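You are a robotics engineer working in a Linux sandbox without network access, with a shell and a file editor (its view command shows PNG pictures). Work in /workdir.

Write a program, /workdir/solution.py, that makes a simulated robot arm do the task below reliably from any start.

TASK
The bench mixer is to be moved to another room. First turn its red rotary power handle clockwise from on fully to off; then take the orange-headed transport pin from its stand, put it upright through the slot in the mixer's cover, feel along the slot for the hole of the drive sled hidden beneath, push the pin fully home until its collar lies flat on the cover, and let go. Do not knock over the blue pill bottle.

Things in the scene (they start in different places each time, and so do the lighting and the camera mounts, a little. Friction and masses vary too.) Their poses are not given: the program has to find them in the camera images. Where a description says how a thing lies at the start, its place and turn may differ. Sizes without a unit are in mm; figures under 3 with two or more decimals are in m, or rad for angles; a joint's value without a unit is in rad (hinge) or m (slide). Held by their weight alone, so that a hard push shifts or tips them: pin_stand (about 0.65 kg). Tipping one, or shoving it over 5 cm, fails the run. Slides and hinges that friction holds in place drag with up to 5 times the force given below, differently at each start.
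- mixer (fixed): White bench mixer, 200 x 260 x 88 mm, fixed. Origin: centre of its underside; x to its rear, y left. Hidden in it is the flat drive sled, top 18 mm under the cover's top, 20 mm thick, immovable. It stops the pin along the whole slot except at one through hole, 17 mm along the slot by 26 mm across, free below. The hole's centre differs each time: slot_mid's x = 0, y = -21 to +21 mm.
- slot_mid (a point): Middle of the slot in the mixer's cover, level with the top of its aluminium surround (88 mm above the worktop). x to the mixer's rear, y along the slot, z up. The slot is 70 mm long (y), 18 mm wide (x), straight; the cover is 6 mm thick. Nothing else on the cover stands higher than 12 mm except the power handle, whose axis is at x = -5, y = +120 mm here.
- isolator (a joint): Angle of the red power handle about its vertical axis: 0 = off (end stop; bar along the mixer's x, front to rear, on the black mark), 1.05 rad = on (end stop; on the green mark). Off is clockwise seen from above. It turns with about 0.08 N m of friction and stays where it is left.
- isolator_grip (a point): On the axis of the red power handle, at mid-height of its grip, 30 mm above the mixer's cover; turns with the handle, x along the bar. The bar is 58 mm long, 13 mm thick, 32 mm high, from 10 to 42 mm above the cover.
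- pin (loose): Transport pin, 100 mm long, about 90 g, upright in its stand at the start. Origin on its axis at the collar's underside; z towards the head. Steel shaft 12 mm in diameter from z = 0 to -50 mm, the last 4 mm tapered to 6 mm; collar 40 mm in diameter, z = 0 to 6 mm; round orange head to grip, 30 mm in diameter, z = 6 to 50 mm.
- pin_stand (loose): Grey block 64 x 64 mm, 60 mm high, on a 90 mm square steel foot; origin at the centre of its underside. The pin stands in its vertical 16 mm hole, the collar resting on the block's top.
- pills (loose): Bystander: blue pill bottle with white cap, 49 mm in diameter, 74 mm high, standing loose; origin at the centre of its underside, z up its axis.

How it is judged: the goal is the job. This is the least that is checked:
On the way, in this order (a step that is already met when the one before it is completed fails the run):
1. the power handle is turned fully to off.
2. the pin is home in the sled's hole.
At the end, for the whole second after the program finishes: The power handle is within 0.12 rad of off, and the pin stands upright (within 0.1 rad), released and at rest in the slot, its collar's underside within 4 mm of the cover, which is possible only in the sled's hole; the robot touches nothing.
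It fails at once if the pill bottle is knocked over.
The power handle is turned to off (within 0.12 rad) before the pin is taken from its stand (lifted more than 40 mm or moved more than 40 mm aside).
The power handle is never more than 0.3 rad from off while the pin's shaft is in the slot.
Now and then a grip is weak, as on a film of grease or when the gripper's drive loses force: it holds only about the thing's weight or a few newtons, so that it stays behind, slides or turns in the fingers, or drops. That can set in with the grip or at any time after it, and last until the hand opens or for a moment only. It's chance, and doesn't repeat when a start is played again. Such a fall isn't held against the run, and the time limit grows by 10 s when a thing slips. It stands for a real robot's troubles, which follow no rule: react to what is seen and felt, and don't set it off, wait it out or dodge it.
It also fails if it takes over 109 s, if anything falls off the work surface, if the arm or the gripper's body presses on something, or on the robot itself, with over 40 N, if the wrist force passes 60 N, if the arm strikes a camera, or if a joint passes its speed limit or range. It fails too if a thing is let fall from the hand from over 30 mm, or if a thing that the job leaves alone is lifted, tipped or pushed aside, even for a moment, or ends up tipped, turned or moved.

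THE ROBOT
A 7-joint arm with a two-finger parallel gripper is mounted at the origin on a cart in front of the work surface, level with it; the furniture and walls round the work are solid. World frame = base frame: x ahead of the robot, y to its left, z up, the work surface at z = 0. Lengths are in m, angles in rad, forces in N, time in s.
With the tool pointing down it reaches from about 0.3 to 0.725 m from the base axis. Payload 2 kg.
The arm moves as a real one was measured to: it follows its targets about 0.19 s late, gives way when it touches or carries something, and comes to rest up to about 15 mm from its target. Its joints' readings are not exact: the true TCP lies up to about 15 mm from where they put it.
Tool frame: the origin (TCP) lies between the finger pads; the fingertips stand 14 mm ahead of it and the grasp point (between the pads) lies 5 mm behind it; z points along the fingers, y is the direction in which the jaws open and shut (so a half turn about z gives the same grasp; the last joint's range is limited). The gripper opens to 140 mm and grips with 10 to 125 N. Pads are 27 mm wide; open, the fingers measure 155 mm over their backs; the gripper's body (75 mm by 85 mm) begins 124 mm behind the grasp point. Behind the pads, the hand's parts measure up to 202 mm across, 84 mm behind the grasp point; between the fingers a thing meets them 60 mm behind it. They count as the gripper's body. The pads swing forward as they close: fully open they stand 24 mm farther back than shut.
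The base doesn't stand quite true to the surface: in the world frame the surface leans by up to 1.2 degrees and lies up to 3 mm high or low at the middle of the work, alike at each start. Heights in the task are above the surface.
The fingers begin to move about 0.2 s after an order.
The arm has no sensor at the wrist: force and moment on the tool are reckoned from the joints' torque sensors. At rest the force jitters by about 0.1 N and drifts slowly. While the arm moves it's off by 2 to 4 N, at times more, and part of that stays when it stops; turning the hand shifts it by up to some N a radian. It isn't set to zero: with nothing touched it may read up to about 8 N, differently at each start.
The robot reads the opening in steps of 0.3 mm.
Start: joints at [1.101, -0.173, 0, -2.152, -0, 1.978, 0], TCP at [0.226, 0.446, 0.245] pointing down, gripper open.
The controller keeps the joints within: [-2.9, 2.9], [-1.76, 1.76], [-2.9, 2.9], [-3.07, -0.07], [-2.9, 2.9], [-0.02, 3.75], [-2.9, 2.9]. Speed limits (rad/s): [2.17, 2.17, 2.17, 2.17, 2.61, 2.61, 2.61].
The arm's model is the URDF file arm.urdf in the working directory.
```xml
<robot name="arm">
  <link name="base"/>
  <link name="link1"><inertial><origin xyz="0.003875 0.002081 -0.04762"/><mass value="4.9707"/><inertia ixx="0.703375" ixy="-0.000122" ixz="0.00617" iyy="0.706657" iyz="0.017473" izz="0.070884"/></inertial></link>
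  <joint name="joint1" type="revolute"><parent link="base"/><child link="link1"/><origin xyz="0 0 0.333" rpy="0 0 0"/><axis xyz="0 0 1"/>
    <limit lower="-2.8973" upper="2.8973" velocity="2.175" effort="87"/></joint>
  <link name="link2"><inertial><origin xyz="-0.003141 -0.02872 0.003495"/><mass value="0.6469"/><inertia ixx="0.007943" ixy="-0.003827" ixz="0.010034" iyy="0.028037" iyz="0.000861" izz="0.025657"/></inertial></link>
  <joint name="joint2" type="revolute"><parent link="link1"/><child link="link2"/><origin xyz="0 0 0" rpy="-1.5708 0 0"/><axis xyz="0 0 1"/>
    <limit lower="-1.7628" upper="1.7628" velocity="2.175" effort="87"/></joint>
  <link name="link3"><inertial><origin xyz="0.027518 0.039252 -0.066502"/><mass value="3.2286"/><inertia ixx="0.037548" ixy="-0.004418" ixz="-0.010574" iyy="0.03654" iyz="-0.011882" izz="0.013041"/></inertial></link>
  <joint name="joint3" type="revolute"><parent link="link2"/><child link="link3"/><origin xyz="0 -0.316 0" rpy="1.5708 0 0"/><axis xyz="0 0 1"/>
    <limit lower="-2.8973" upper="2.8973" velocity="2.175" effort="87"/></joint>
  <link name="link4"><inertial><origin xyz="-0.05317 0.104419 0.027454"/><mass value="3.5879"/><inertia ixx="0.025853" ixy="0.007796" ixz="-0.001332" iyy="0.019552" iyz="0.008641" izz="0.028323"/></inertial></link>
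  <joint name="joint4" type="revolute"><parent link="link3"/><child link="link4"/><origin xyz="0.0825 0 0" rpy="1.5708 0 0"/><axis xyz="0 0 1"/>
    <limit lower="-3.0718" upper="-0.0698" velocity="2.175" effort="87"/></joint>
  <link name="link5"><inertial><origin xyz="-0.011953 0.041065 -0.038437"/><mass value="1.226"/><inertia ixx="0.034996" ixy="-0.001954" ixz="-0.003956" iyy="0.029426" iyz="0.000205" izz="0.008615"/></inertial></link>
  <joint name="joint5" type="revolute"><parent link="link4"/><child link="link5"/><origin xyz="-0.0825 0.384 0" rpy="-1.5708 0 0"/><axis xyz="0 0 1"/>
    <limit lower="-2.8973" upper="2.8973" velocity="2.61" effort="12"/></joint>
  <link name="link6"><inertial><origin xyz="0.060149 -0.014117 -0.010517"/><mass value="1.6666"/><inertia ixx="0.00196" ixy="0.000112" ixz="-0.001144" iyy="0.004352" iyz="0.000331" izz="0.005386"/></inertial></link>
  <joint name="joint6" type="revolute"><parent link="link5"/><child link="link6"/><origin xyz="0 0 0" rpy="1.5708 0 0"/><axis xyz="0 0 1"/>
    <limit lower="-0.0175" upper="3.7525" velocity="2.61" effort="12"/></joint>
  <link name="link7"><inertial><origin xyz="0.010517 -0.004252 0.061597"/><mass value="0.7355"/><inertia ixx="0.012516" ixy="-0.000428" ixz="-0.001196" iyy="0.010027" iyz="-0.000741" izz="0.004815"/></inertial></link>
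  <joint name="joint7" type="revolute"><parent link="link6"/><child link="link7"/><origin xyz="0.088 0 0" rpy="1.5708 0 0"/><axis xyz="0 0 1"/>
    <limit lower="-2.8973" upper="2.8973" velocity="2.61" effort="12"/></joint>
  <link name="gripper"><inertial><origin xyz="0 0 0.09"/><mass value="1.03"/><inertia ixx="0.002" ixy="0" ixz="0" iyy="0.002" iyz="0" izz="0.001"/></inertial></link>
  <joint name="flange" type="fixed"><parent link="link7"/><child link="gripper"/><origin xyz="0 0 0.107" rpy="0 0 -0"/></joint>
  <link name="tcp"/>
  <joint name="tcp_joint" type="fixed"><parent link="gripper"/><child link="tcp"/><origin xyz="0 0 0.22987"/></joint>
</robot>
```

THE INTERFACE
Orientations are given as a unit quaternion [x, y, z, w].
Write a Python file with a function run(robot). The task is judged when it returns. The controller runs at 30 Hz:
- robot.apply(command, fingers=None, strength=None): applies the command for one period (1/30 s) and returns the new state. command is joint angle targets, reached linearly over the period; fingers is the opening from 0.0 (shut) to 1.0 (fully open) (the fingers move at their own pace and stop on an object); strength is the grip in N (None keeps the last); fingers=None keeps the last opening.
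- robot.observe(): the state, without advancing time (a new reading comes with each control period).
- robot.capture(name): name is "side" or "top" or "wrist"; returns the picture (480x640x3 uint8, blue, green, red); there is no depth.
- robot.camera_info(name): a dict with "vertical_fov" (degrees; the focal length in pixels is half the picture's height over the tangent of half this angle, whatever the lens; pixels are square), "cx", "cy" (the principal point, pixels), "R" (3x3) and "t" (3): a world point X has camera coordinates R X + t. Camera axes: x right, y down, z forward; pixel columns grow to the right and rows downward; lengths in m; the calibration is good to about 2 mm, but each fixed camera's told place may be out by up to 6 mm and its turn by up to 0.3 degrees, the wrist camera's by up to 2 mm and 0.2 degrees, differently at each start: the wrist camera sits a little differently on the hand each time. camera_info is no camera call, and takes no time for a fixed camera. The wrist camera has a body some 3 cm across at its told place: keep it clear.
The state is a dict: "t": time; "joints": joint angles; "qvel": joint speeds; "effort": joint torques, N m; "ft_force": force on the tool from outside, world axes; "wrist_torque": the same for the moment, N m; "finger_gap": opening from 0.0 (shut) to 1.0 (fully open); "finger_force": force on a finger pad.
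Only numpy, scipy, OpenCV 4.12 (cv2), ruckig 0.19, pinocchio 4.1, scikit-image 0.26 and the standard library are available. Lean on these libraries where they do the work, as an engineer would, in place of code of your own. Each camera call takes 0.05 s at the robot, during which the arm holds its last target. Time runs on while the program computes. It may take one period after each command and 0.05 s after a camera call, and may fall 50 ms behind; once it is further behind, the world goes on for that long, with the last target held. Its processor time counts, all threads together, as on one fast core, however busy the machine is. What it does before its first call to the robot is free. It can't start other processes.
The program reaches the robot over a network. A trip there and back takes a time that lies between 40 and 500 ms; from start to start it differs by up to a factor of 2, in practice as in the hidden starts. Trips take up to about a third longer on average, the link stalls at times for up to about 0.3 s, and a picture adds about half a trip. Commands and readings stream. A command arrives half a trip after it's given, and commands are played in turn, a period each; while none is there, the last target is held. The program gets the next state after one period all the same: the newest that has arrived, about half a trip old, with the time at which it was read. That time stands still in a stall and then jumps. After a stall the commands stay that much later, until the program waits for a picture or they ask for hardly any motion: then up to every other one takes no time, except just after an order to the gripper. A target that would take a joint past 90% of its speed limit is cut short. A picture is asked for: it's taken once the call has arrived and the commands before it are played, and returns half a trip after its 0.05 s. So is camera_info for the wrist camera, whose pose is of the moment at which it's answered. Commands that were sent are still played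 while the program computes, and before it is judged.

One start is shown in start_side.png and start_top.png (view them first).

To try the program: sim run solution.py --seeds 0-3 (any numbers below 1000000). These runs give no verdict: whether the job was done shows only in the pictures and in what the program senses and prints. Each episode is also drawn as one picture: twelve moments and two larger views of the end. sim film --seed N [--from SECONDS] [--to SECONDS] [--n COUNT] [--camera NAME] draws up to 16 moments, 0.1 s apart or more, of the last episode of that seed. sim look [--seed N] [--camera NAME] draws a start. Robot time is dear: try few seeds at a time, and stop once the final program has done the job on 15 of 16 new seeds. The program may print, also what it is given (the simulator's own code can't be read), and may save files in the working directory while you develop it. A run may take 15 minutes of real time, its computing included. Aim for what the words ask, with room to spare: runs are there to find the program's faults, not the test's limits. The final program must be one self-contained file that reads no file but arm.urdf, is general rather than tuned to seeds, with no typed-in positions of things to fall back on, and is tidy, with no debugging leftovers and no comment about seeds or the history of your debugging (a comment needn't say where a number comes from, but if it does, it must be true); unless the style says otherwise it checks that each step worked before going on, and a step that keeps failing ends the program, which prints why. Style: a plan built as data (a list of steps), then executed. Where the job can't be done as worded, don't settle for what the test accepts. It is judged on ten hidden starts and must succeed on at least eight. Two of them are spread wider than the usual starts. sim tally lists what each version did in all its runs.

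View /workdir/start_side.png

View /workdir/start_top.png

```bash
cd /workdir; ls -la; sim --help; sim run --help; sim look --help; nproc; python3 --version
```

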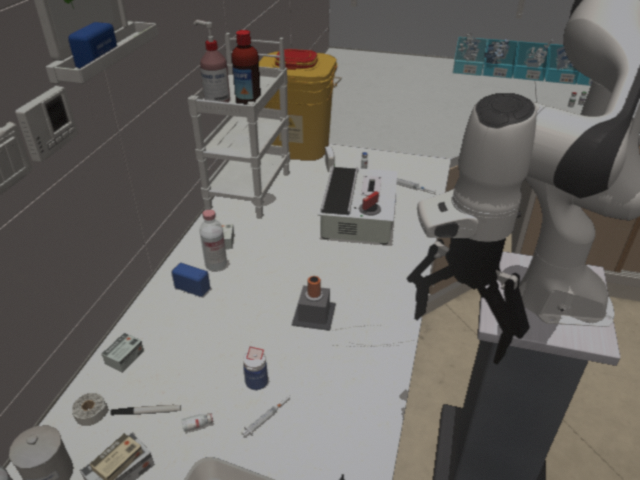

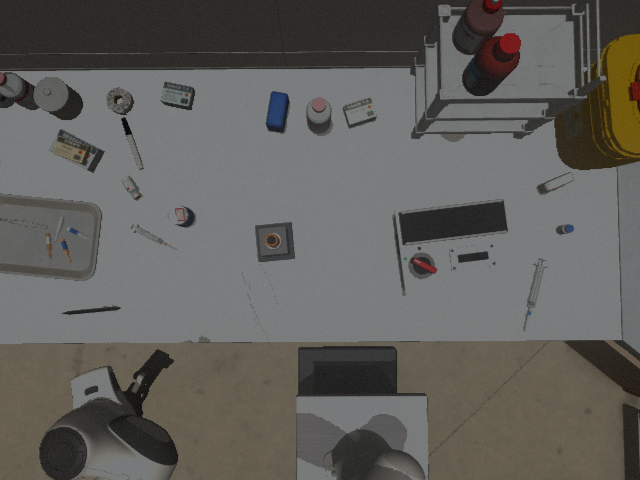

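```text
total 820
drwxr-xr-x  3 agent agent   4096 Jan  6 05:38 .
drwxr-xr-x 23 root  root    4096 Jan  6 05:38 ..
-rw-r--r--  1 agent agent   3564 Jan  1  1970 arm.urdf
drwxr-xr-x  2 agent agent   4096 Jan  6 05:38 pics
-rw-r--r--  1 agent agent 368163 Jan  1  1970 start_side.png
-rw-r--r--  1 agent agent 451648 Jan  1  1970 start_top.png
usage: sim [-h] {run,look,film,tally} ...

positional arguments:
  {run,look,film,tally}

options:
  -h, --help            show this help message and exit
usage: sim run [-h] [--seeds SEEDS] [--film] program

positional arguments:
  program

options:
  -h, --help     show this help message and exit
  --seeds SEEDS
  --film
usage: sim look [-h] [--seed SEED] [--camera CAMERA]

options:
  -h, --help       show this help message and exit
  --seed SEED
  --camera CAMERA
4
Python 3.13.15
```

```bash
cd /workdir; for s in 0 1 2 3 4 5 6 7; do sim look --seed $s --camera top; done; sim look --seed 0 --camera wrist; sim look --seed 0; ls pics; sim tally
```

```text
picture: /workdir/pics/look_1.png
picture: /workdir/pics/look_2.png
picture: /workdir/pics/look_3.png
picture: /workdir/pics/look_4.png
picture: /workdir/pics/look_5.png
picture: /workdir/pics/look_6.png
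picture: /workdir/pics/look_7.png
picture: /workdir/pics/look_8.png
picture: /workdir/pics/look_9.png
picture: /workdir/pics/look_10.png
look_1.png
look_10.png
look_2.png
look_3.png
look_4.png
look_5.png
look_6.png
look_7.png
look_8.png
look_9.png
no runs yet
```

```bash
cd /workdir; python3 -c "
import cv2,numpy as np
I=[cv2.imread(f'pics/look_{i}.png') for i in range(1,11)]
print([i.shape for i in I])
cv2.imwrite('m1.png',np.vstack([np.hstack(I[0:2]),np.hstack(I[2:4])]))
cv2.imwrite('m2.png',np.vstack([np.hstack(I[4:6]),np.hstack(I[6:8])]))
"
```

View /workdir/m1.png

View /workdir/m2.png

View /workdir/pics/look_9.png

```text
[(480, 640, 3), (480, 640, 3), (480, 640, 3), (480, 640, 3), (480, 640, 3), (480, 640, 3), (480, 640, 3), (480, 640, 3), (480, 640, 3), (480, 640, 3)]
```

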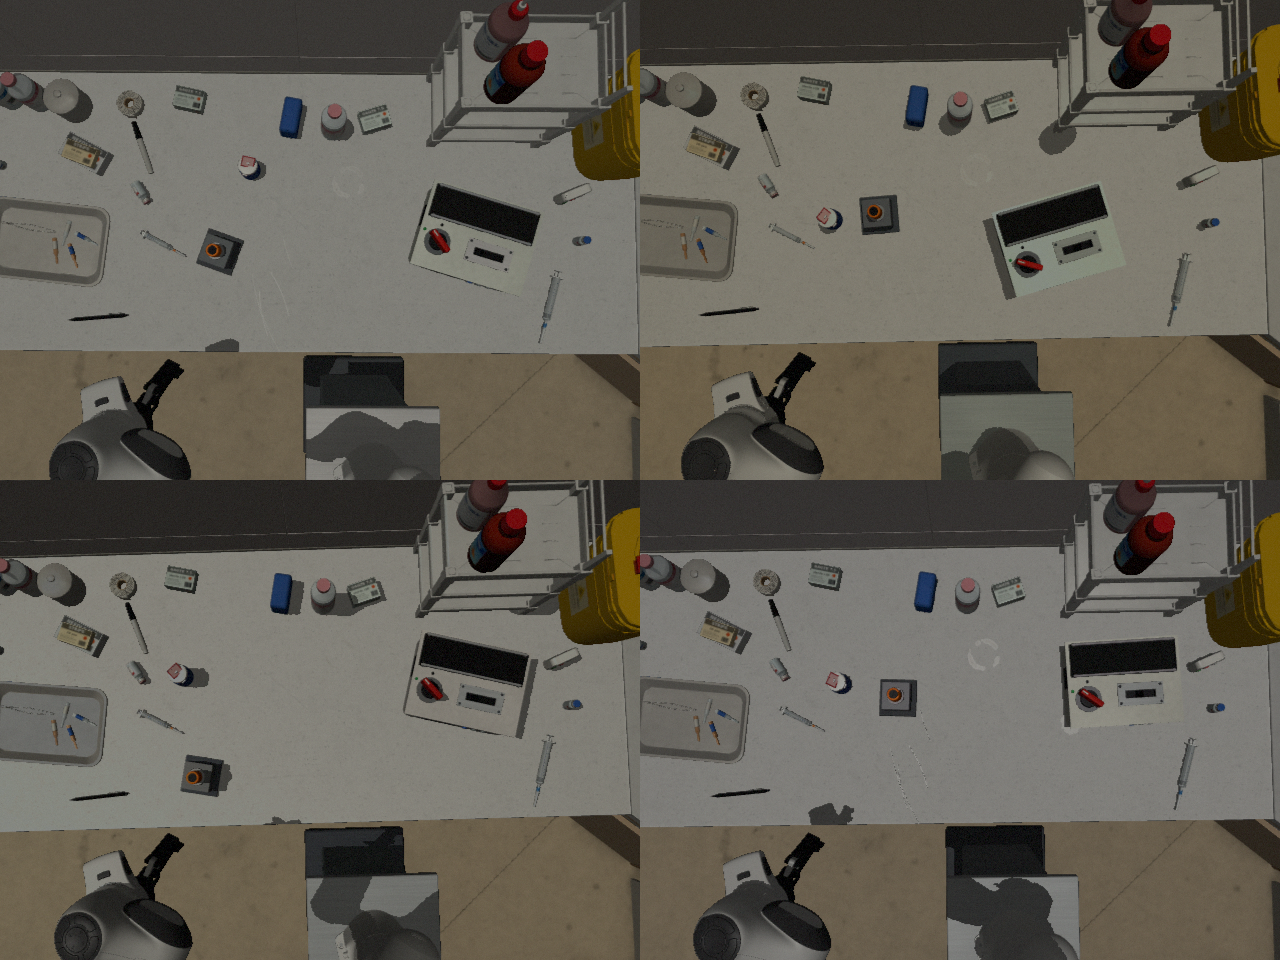

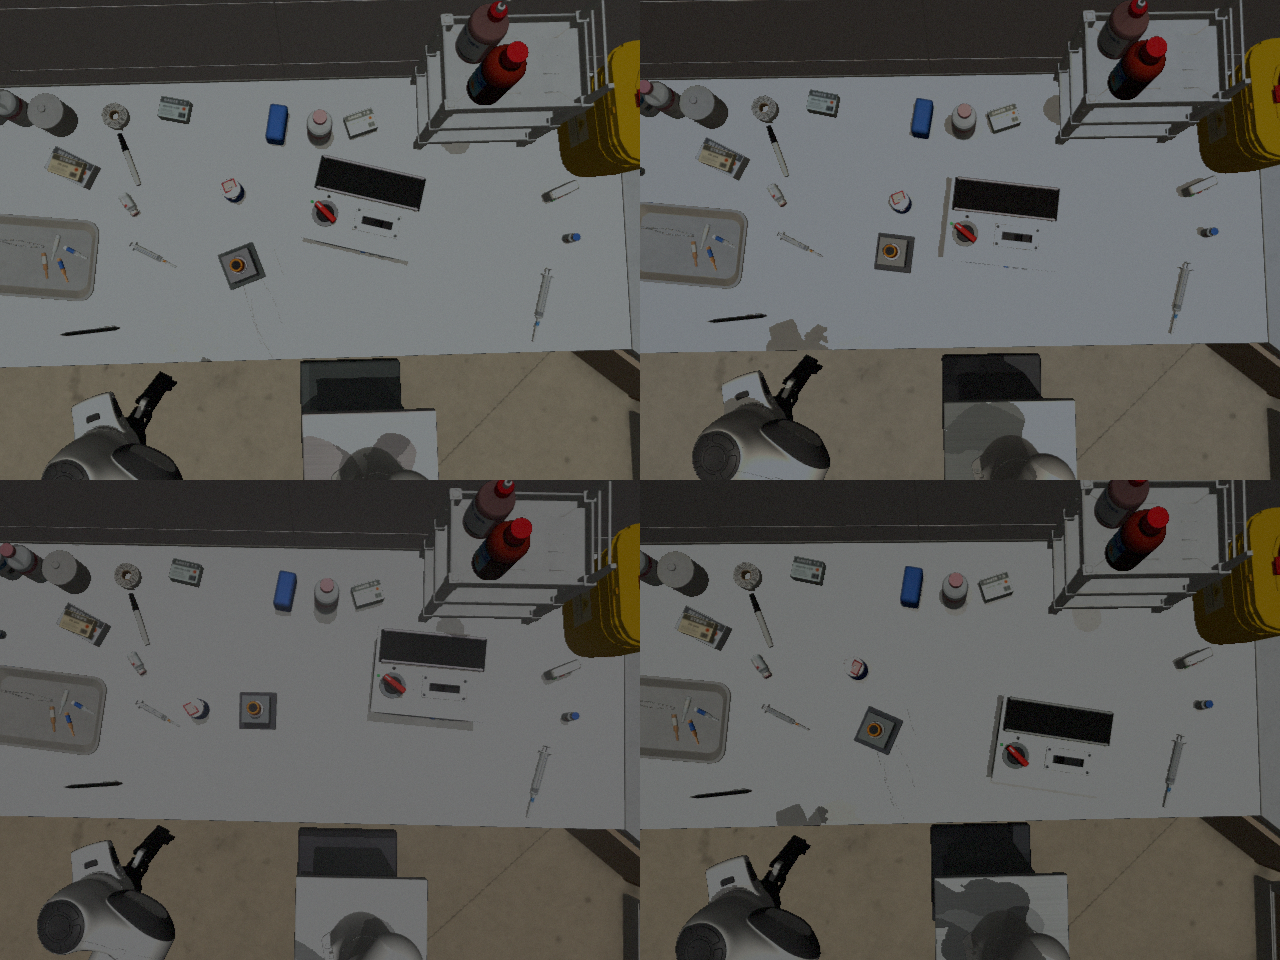

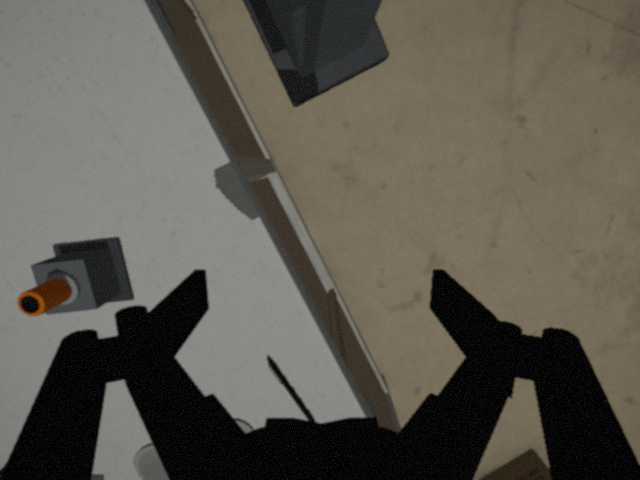

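```bash
cd /workdir; mkdir -p dev; cat > probe0.py <<'E'
import numpy as np, pinocchio as pin, cv2, pickle, time
np.set_printoptions(precision=4,suppress=True)
m=pin.buildModelFromUrdf('arm.urdf');d=m.createData();f=m.getFrameId('tcp')
def fk(q):
    pin.framesForwardKinematics(m,d,np.array(q));return d.oMf[f].homogeneous.copy()
def run(robot):
    s=robot.observe();print(s)
    out={}
    for n in ['top','side','wrist']:
        i=robot.camera_info(n);print(n,i);out[n]=(i,robot.capture(n));print(robot.observe()['t'])
        R=np.array(i['R']);print('pos',-R.T@np.array(i['t']))
    T=fk(s['joints']);print(T)
    C=np.eye(4);C[:3,:3]=R.T;C[:3,3]=-R.T@np.array(i['t'])
    print(np.linalg.inv(T)@C)
    q=np.array(s['joints'])
    for k in range(60):
        s=robot.apply(q,fingers=0.0 if k>10 else 1.0,strength=30);print(round(s['t'],3),np.array(s['joints'])-q,np.array(s['ft_force']),s['finger_gap'],s['finger_force'])
    out['shut']=robot.capture('wrist')
    cv2.imwrite('dev/shut.png',out['shut'])
    pickle.dump(out,open('dev/p0.pkl','wb'))
E
sim run probe0.py --seeds 0
```

```text
seed 0: ran (5.23 s)
  peaks (forces smoothed over 0.04 s; joint_speed as a share of its limit): {'wrist_N': 0.36, 'joint_speed': 0.0}
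  printed:
    {'t': 0.0, 'joints': array([ 1.101 , -0.1737, -0.0001, -2.1512,  0.    ,  1.9785,  0.    ]), 'qvel': array([-0.0015, -0.0005, -0.0017, -0.0006,  0.0004,  0.0028,  0.0005]), 'effort': array([  0.5071, -26.5844,   0.2705,  24.2779,   0.9674,   2.0442,
            -0.116 ]), 'ft_force': array([ 2.24  ,  1.9345, -3.089 ]), 'wrist_torque': array([ 0.236 , -0.5035, -0.1448]), 'finger_force': 0.0, 'finger_gap': 0.9994285714285712}
    top {'vertical_fov': 44.701971981839655, 'cx': 315.6679401310949, 'cy': 240.6015005814878, 'R': array([[ 0.0027, -1.    ,  0.003 ],
           [-0.9989, -0.0028, -0.0473],
           [ 0.0473, -0.0029, -0.9989]]), 't': array([0.1375, 0.5503, 1.3871])}
    0.2667
    pos [0.4838 0.1431 1.4111]
    side {'vertical_fov': 45.85553401368355, 'cx': 313.7698353781416, 'cy': 250.41301510291598, 'R': array([[-0.9658, -0.2593, -0.0027],
           [-0.1587,  0.5995, -0.7845],
           [ 0.2051, -0.7572, -0.6201]]), 't': array([0.5369, 0.0935, 1.3654])}
    0.7167
    pos [0.2533 1.117  0.9216]
    wrist {'vertical_fov': 70.64270793571669, 'cx': 317.879311345478, 'cy': 239.53430225145408, 'R': array([[-0.891 ,  0.4541,  0.0002],
           [ 0.4408,  0.865 ,  0.2398],
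           [ 0.1088,  0.2137, -0.9708]]), 't': array([-0.0021, -0.5175,  0.3417])}
    1.3583
    pos [0.1891 0.3755 0.4559]
    [[ 0.4528  0.8916  0.0004  0.2265]
     [ 0.8916 -0.4528  0.0009  0.4461]
     [ 0.001  -0.     -1.      0.2456]
     [ 0.      0.      0.      1.    ]]
    [[ 0.0014  0.9711  0.2388 -0.0796]
     [-1.      0.0014  0.0002 -0.0014]
     [-0.0001 -0.2388  0.9711 -0.2103]
     [ 0.      0.      0.      1.    ]]
    1.4 [-0.  0. -0.  0. -0.  0. -0.] [ 2.2482  1.7944 -3.1044] 0.9994285714285712 0.0
    1.433 [-0. -0. -0. -0. -0.  0. -0.] [ 2.2409  1.7735 -3.0838] 0.9994285714285712 0.0
    1.467 [ 0.  0. -0. -0.  0.  0. -0.] [ 2.2561  1.8284 -3.0748] 0.9994285714285712 0.0
    1.475 [-0.  0. -0. -0.  0.  0. -0.] [ 2.2296  1.7855 -3.1301] 0.9994285714285712 0.0
    1.508 [ 0.  0. -0. -0. -0.  0. -0.] [ 2.2931  1.832  -3.1123] 0.9994285714285712 0.0
    1.542 [ 0.  0. -0. -0.  0.  0. -0.] [ 2.2893  1.8063 -3.112 ] 0.9994285714285712 0.0
    1.567 [-0.  0. -0. -0. -0.  0. -0.] [ 2.2647  1.803  -3.0988] 0.9994285714285712 0.0
    1.592 [ 0. -0. -0.  0. -0.  0. -0.] [ 2.2739  1.8051 -3.0766] 0.9994285714285712 0.0
    1.625 [ 0.  0. -0. -0. -0.  0. -0.] [ 2.2681  1.8026 -3.0585] 0.9994285714285712 0.0
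    1.683 [ 0.  0. -0. -0.  0.  0. -0.] [ 2.2747  1.875  -3.1023] 0.9994285714285712 0.0
    1.717 [ 0.  0. -0. -0. -0.  0. -0.] [ 2.3203  1.8608 -3.0974] 0.9994285714285712 0.0
    1.75 [ 0.  0. -0. -0.  0.  0. -0.] [ 2.375   1.8525 -3.1801] 0.9994285714285712 0.0
    1.758 [ 0.  0. -0. -0. -0.  0. -0.] [ 2.328   1.8005 -3.1118] 0.9994285714285712 0.0
    1.792 [-0.  0. -0. -0.  0.  0. -0.] [ 2.3108  1.8686 -3.1225] 0.9994285714285712 0.0
    1.825 [-0. -0. -0.  0. -0.  0. -0.] [ 2.3266  1.8267 -3.0645] 0.9994285714285712 0.0
    1.9 [ 0.  0. -0. -0. -0.  0. -0.] [ 2.3492  1.8835 -3.1335] 0.9994285714285712 0.0
    1.933 [ 0.  0. -0. -0. -0.  0. -0.] [ 2.3446  1.8639 -3.1119] 0.9994285714285712 0.0
    1.933 [ 0.  0. -0. -0. -0.  0. -0.] [ 2.3446  1.8639 -3.1119] 0.9994285714285712 0.0
    1.958 [-0. -0. -0. -0. -0.  0. -0.] [ 2.3276  1.8263 -3.129 ] 0.9994285714285712 0.0
    1.992 [ 0.  0. -0.  0. -0.  0. -0.] [ 2.3473  1.882  -3.1393] 0.9994285714285712 0.0
    2.025 [ 0.  0. -0. -0.  0.  0. -0.] [ 2.3091  1.8853 -3.1295] 0.9994285714285712 0.0
    2.058 [ 0.  0. -0.  0.  0.  0. -0.] [ 2.3474  1.8618 -3.1488] 0.9994285714285712 0.0
    2.092 [ 0.  0. -0. -0. -0.  0. -0.] [ 2.3615  1.8259 -3.1876] 0.9994285714285712 0.0
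    2.15 [ 0. -0. -0. -0. -0.  0. -0.] [ 2.35    1.886  -3.2181] 0.9994285714285712 0.0
    2.183 [ 0.  0. -0. -0. -0.  0. -0.] [ 2.3754  1.9773 -3.2463] 0.9711428571428571 0.0
    2.233 [ 0. -0. -0. -0. -0.  0. -0.] [ 2.1969  1.9628 -3.6802] 0.8862857142857141 0.0
    2.267 [-0.  0. -0. -0. -0.  0. -0.] [ 2.1651  1.9211 -3.2791] 0.825 0.0
    2.3 [-0.  0. -0.  0.  0.  0. -0.] [ 2.1268  2.0948 -3.5922] 0.7660714285714285 0.0
    2.333 [ 0.  0. -0.  0. -0.  0. -0.] [ 2.2563  2.0899 -3.3115] 0.7071428571428571 0.0
    2.367 [-0.  0. -0. -0. -0.  0. -0.] [ 2.1527  1.9568 -3.6076] 0.6458571428571428 0.0
    2.392 [ 0. -0. -0.  0.  0.  0. -0.] [ 2.1994  1.917  -3.5098] 0.6034285714285713 0.0
    2.392 [ 0. -0. -0.  0.  0.  0. -0.] [ 2.1994  1.917  -3.5098] 0.6034285714285713 0.0
    2.425 [ 0.  0. -0.  0. -0.  0. -0.] [ 2.1426  1.9447 -3.4189] 0.542142857142857 0.0
    2.458 [ 0.  0. -0. -0. -0.  0. -0.] [ 2.2336  1.9621 -3.4869] 0.4832142857142857 0.0
    2.517 [ 0.  0. -0. -0. -0.  0. -0.] [ 2.2325  1.903  -3.4754] 0.37949999999999995 0.0
    2.55 [ 0. -0. -0. -0.  0.  0. -0.] [ 2.252   1.8552 -3.3617] 0.32057142857142856 0.0
    2.6 [ 0.  0. -0.  0. -0.  0. -0.] [ 2.2811  1.9381 -3.4   ] 0.23099999999999998 0.0
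    2.633 [ 0.  0. -0.  0. -0.  0. -0.] [ 2.2956  1.9385 -3.268 ] 0.1697142857142857 0.0
    2.667 [ 0.  0. -0.  0. -0.  0. -0.] [ 2.2732  1.9218 -3.3636] 0.11078571428571427 0.0
    2.683 [ 0.  0. -0.  0. -0.  0. -0.] [ 2.2742  1.8537 -3.3759] 0.08249999999999999 0.0
    2.717 [ 0.  0. -0.  0. -0.  0. -0.] [ 2.2675  1.9467 -3.2958] 0.021214285714285713 0.0
    2.75 [ 0.  0. -0. -0.  0.  0. -0.] [ 2.2146  1.8744 -3.3805] 0.0023571428571428567 0.0
    2.8 [ 0.  0. -0. -0. -0.  0. -0.] [ 2.294   1.8691 -3.3561] 0.0 0.0
    2.833 [ 0. -0. -0.  0. -0.  0. -0.] [ 2.2825  1.8711 -3.3648] 0.0 0.0
    2.85 [ 0.  0. -0. -0.  0.  0. -0.] [ 2.2118  1.8194 -3.342 ] 0.0 0.0
    2.858 [ 0.  0. -0. -0.  0.  0. -0.] [ 2.2439  1.8889 -3.3121] 0.0 0.0
    2.892 [ 0. -0. -0. -0. -0.  0. -0.] [ 2.2658  1.8331 -3.3532] 0.0 0.0
    2.925 [ 0.  0. -0. -0.  0.  0. -0.] [ 2.3485  1.8873 -3.4164] 0.0 0.0
    2.992 [ 0.  0. -0.  0. -0.  0. -0.] [ 2.2836  1.9125 -3.3919] 0.0 0.0
    3.025 [ 0. -0. -0. -0. -0.  0. -0.] [ 2.3315  1.9207 -3.4284] 0.0 0.0
    3.033 [-0.  0. -0. -0. -0.  0. -0.] [ 2.3327  1.8753 -3.3928] 0.0 0.0
    3.058 [ 0. -0. -0. -0.  0.  0. -0.] [ 2.35    1.902  -3.4082] 0.0 0.0
    3.092 [ 0.  0. -0. -0.  0.  0. -0.] [ 2.3815  1.9573 -3.3752] 0.0 0.0
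    3.125 [ 0.  0. -0.  0.  0.  0. -0.] [ 2.3985  1.9375 -3.4335] 0.0 0.0
    3.175 [ 0.  0. -0. -0.  0.  0. -0.] [ 2.3653  1.8856 -3.4131] 0.0 0.0
    3.208 [ 0.  0. -0. -0. -0.  0. -0.] [ 2.3709  1.8971 -3.445 ] 0.0 0.0
    3.25 [ 0. -0. -0.  0. -0.  0. -0.] [ 2.4007  1.8773 -3.3176] 0.0 0.0
    3.283 [ 0.  0. -0. -0. -0.  0. -0.] [ 2.3276  1.8807 -3.3441] 0.0 0.0
    3.317 [ 0. -0. -0.  0.  0.  0. -0.] [ 2.3672  1.8762 -3.3643] 0.0 0.0
    3.35 [ 0. -0. -0. -0. -0.  0. -0.] [ 2.3748  1.8875 -3.2876] 0.0 0.0
seed 0 drawn, picture: /workdir/pics/film_1_0.png
1 run
```

```bash
cd /workdir; cat > probe1.py <<'E'
import numpy as np, pinocchio as pin, cv2, pickle, time
from scipy.spatial.transform import Rotation as Rot, Slerp
np.set_printoptions(precision=4,suppress=True,linewidth=200)
m=pin.buildModelFromUrdf('arm.urdf');d=m.createData();f=m.getFrameId('tcp')
def fk(q):
    pin.framesForwardKinematics(m,d,np.array(q));return d.oMf[f].homogeneous.copy()
def ik(p,R,q):
    q=q.copy()
    for _ in range(20):
        T=fk(q);e=np.r_[p-T[:3,3],pin.log3(R@T[:3,:3].T)]
        J=pin.computeFrameJacobian(m,d,q,f,pin.LOCAL_WORLD_ALIGNED)
        idx=[0,1,3,4,5,6];q[idx]+=np.linalg.solve(J[:,idx],e)
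        if np.abs(e).max()<1e-6:break
    return q
def down(y): return Rot.from_euler('z',y).as_matrix()@np.diag([1,-1,-1.])
def bp(i,u,v,z):
    fo=240/np.tan(np.radians(i['vertical_fov'])/2);R=np.array(i['R']);c=-R.T@np.array(i['t'])
    r=R.T@np.array([(u-i['cx'])/fo,(v-i['cy'])/fo,1]);return c+r*(z-c[2])/r[2]
def run(robot):
    log=[];pics={}
    s=robot.observe();q=np.array(s['joints']);T=fk(q);cur=[T[:3,3].copy(),T[:3,:3].copy(),q]
    def step(q,g=None):
        s=robot.apply(q,fingers=g);log.append((q.copy(),s));return s
    def move(p,y,dur,g=None,hold=25):
        p=np.array(p);sl=Slerp([0,1],Rot.from_matrix([cur[1],down(y)]));n=int(dur*30);q=cur[2]
        for k in range(1,n+1):
            u=k/n;u=u**3*(10-15*u+6*u*u);q=ik(cur[0]+u*(p-cur[0]),sl(u).as_matrix(),q);step(q,g)
        cur[:]=[p,down(y),q]
        for k in range(hold):s=step(q,g)
        T=fk(s['joints']);print(round(s['t'],2),p,'err',(T[:3,3]-p)*1000,pin.log3(T[:3,:3]@down(y).T),'dq',s['joints']-q,s['ft_force'])
    def snap(n,c='wrist'):
        im=robot.capture(c);i=robot.camera_info(c);pics[n]=(im,i,robot.observe());cv2.imwrite(f'dev/{n}.png',im)
    snap('top','top');snap('side','side');i=pics['top'][1]
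    h=bp(i,439,241,.125);sl=bp(i,488,256,.088);pn=bp(i,215,251,.11);print(h,sl,pn)
    yaw=np.arctan2(h[1]-sl[1],h[0]-sl[0])-np.pi/2-0.04
    move([pn[0],pn[1],.22],0,2.5);snap('p1')
    move([pn[0],pn[1],.14],0,1,g=.5);snap('p2')
    move([pn[0],pn[1],.22],0,1)
    move([h[0],h[1],.22],yaw,2.5,g=1);snap('h1');snap('top2','top')
    move([h[0],h[1],.17],yaw+1.05,2,g=.4);snap('h2')
    move([sl[0],sl[1],.17],yaw,2,g=.21);snap('s1');snap('side2','side')
    for k in range(1,9): move([sl[0]+.002*k,sl[1],.17],yaw,.2,hold=15)
    for k in range(1,9): move([sl[0]+.016,sl[1]+.002*k,.17],yaw,.2,hold=15)
    move([sl[0]+.016,sl[1]-.04,.17],yaw,4,hold=15)
    move([sl[0],sl[1],.13],yaw,2,g=0);snap('s2')
    pickle.dump((log,pics),open('dev/p1.pkl','wb'))
E
sim run probe1.py --seeds 0; python3 -c "
import cv2,numpy as np
I=[cv2.imread(f'dev/{i}.png') for i in ['p1','p2','h1','h2','s1','s2']]
cv2.imwrite('m1.png',np.vstack([np.hstack(I[0:2]),np.hstack(I[2:4]),np.hstack(I[4:6])]))"
```

View /workdir/m1.png

```text
seed 0: ran (41.66 s)
  peaks (forces smoothed over 0.04 s; joint_speed as a share of its limit): {'wrist_N': 0.96, 'joint_speed': 0.37}
  printed:
    [ 0.5445 -0.1328  0.125 ] [ 0.5125 -0.2517  0.088 ] [0.5215 0.3636 0.11  ]
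    4.05 [0.5215 0.3636 0.22  ] err [-0.3911 -2.8014 -2.5475] [ 0.0053 -0.0106  0.0155] dq [ 0.0034 -0.0168 -0.0066 -0.033  -0.      0.0278 -0.0184] [ 5.2227 -3.4061 -4.244 ]
    6.56 [0.5215 0.3636 0.14  ] err [-0.3819 -2.9498 -0.462 ] [-0.0097  0.0104  0.0152] dq [ 0.0034  0.0074 -0.0066  0.013  -0.     -0.0196 -0.018 ] [ 8.4063 -2.53   -4.1993]
    9.11 [0.5215 0.3636 0.22  ] err [ 3.0819 -0.3933 -4.3719] [ 0.004  -0.0089  0.0151] dq [ 0.0034 -0.0002 -0.0066 -0.0138 -0.      0.0232 -0.018 ] [ 7.8951 -3.3925 -4.8201]
    12.43 [ 0.5445 -0.1328  0.22  ] err [-6.9838  2.1848 -1.6918] [ 0.0017  0.0075 -0.0149] dq [ 0.0103 -0.0134 -0.0095 -0.0191  0.     -0.0019  0.0158] [ 9.1863 -4.8947 -4.7178]
    16.4 [ 0.5445 -0.1328  0.17  ] err [-1.679   0.8125  2.0006] [ 0.002   0.0117 -0.0153] dq [ 0.0104  0.0031 -0.0095  0.0121 -0.     -0.0209  0.0162] [ 4.6093  2.2777 -2.9934]
    19.87 [ 0.5125 -0.2517  0.17  ] err [-7.0616  3.3039 -0.7042] [0.003  0.0078 0.0167] dq [ 0.0094 -0.0144 -0.0095 -0.0187 -0.     -0.0041 -0.0168] [ 8.7971 -3.977  -4.5895]
    21.73 [ 0.5145 -0.2517  0.17  ] err [-7.436   2.5041 -0.6062] [0.0024 0.0068 0.016 ] dq [ 0.0079 -0.0155 -0.0095 -0.0202 -0.     -0.0025 -0.0175] [ 8.5656 -3.8566 -5.4662]
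    22.43 [ 0.5165 -0.2517  0.17  ] err [-7.4772  1.788  -0.6447] [0.0019 0.0057 0.0155] dq [ 0.0064 -0.0157 -0.0091 -0.0208 -0.     -0.0008 -0.0182] [ 8.2439 -3.5468 -5.0561]
    23.12 [ 0.5185 -0.2517  0.17  ] err [-7.3022  1.4907 -0.692 ] [0.0015 0.0047 0.0154] dq [ 0.0048 -0.0158 -0.0079 -0.0215 -0.      0.0008 -0.0184] [ 7.9317 -5.0162 -4.5673]
    23.79 [ 0.5205 -0.2517  0.17  ] err [-7.2483  1.147  -0.7158] [0.001  0.0036 0.0152] dq [ 0.0033 -0.0162 -0.0069 -0.0224 -0.      0.0025 -0.0188] [ 7.4442 -5.636  -4.6716]
    24.5 [ 0.5225 -0.2517  0.17  ] err [-7.4455  0.8323 -0.8009] [0.0007 0.0028 0.0151] dq [ 0.0018 -0.0171 -0.006  -0.0241 -0.      0.0042 -0.0193] [ 7.114  -6.0968 -4.7403]
    25.23 [ 0.5245 -0.2517  0.17  ] err [-6.6264  0.4206 -0.9374] [0.0001 0.0015 0.0149] dq [ 0.0003 -0.0156 -0.0045 -0.0229 -0.      0.0059 -0.0191] [ 6.8052 -5.7713 -5.0071]
    25.78 [ 0.5265 -0.2517  0.17  ] err [-7.4313  0.1745 -0.8972] [-0.0002  0.0007  0.0148] dq [-0.0012 -0.0182 -0.004  -0.0264 -0.      0.0076 -0.0199] [ 6.7242 -5.6299 -3.9589]
    26.62 [ 0.5285 -0.2517  0.17  ] err [-6.3351 -0.2527 -1.0069] [-0.0007 -0.0008  0.0146] dq [-0.0026 -0.0161 -0.0024 -0.0245 -0.      0.0094 -0.0196] [ 6.2337 -6.6123 -3.9311]
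    27.3 [ 0.5285 -0.2497  0.17  ] err [-5.2993 -1.0639 -1.2646] [-0.0005 -0.0008  0.0145] dq [-0.0045 -0.0121 -0.0011 -0.0197 -0.      0.0086 -0.02  ] [ 7.1695 -7.0017 -4.3987]
    28.02 [ 0.5285 -0.2477  0.17  ] err [-4.5181 -1.4249 -1.2655] [-0.0005 -0.0008  0.0145] dq [-0.0046 -0.0096 -0.0009 -0.0164 -0.      0.0077 -0.02  ] [ 6.7806 -7.2353 -4.0999]
    28.7 [ 0.5285 -0.2457  0.17  ] err [-3.7754 -1.8563 -1.2653] [-0.0005 -0.0008  0.0145] dq [-0.0047 -0.0071 -0.0009 -0.0131 -0.      0.0069 -0.0201] [ 7.6675 -7.0229 -4.0836]
    29.4 [ 0.5285 -0.2437  0.17  ] err [-3.0258 -2.262  -1.2651] [-0.0005 -0.0008  0.0145] dq [-0.0048 -0.0047 -0.0009 -0.0099 -0.      0.0061 -0.0202] [ 7.6468 -7.0021 -4.3319]
    30.11 [ 0.5285 -0.2417  0.17  ] err [-2.1775 -2.4394 -1.2645] [-0.0005 -0.0008  0.0145] dq [-0.0044 -0.0023 -0.0009 -0.0067 -0.      0.0053 -0.0199] [ 7.8602 -7.351  -4.1953]
    30.82 [ 0.5285 -0.2397  0.17  ] err [-1.5885 -3.1657 -1.2657] [-0.0005 -0.0008  0.0144] dq [-0.0052  0.0001 -0.0009 -0.0035 -0.      0.0045 -0.0204] [ 8.1118 -7.0015 -3.2144]
    31.52 [ 0.5285 -0.2377  0.17  ] err [-0.6335 -3.0905 -1.2624] [-0.0005 -0.0008  0.0145] dq [-0.0044  0.0025 -0.0009 -0.0003 -0.      0.0037 -0.0198] [ 8.0368 -7.2092 -3.2999]
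    32.23 [ 0.5285 -0.2357  0.17  ] err [ 0.1069 -3.4582 -1.2626] [-0.0005 -0.0008  0.0145] dq [-0.0044  0.0049 -0.0009  0.0028 -0.      0.003  -0.0198] [ 7.8179 -7.2939 -3.0897]
    36.73 [ 0.5285 -0.2917  0.17  ] err [ 0.4387  3.6863 -1.8889] [-0.0069 -0.0126 -0.0132] dq [ 0.0067 -0.0151 -0.0009 -0.0293 -0.      0.0286  0.019 ] [ 7.4323 -5.3471 -2.555 ]
    39.53 [ 0.5125 -0.2517  0.13  ] err [ 1.6902 -3.9405 -3.6033] [0.0075 0.0148 0.0146] dq [-0.0048  0.0275 -0.0001  0.0314 -0.     -0.0206 -0.0194] [10.2407 -6.0704 -3.8901]
seed 0 drawn, picture: /workdir/pics/film_2_0.png
1 run
```

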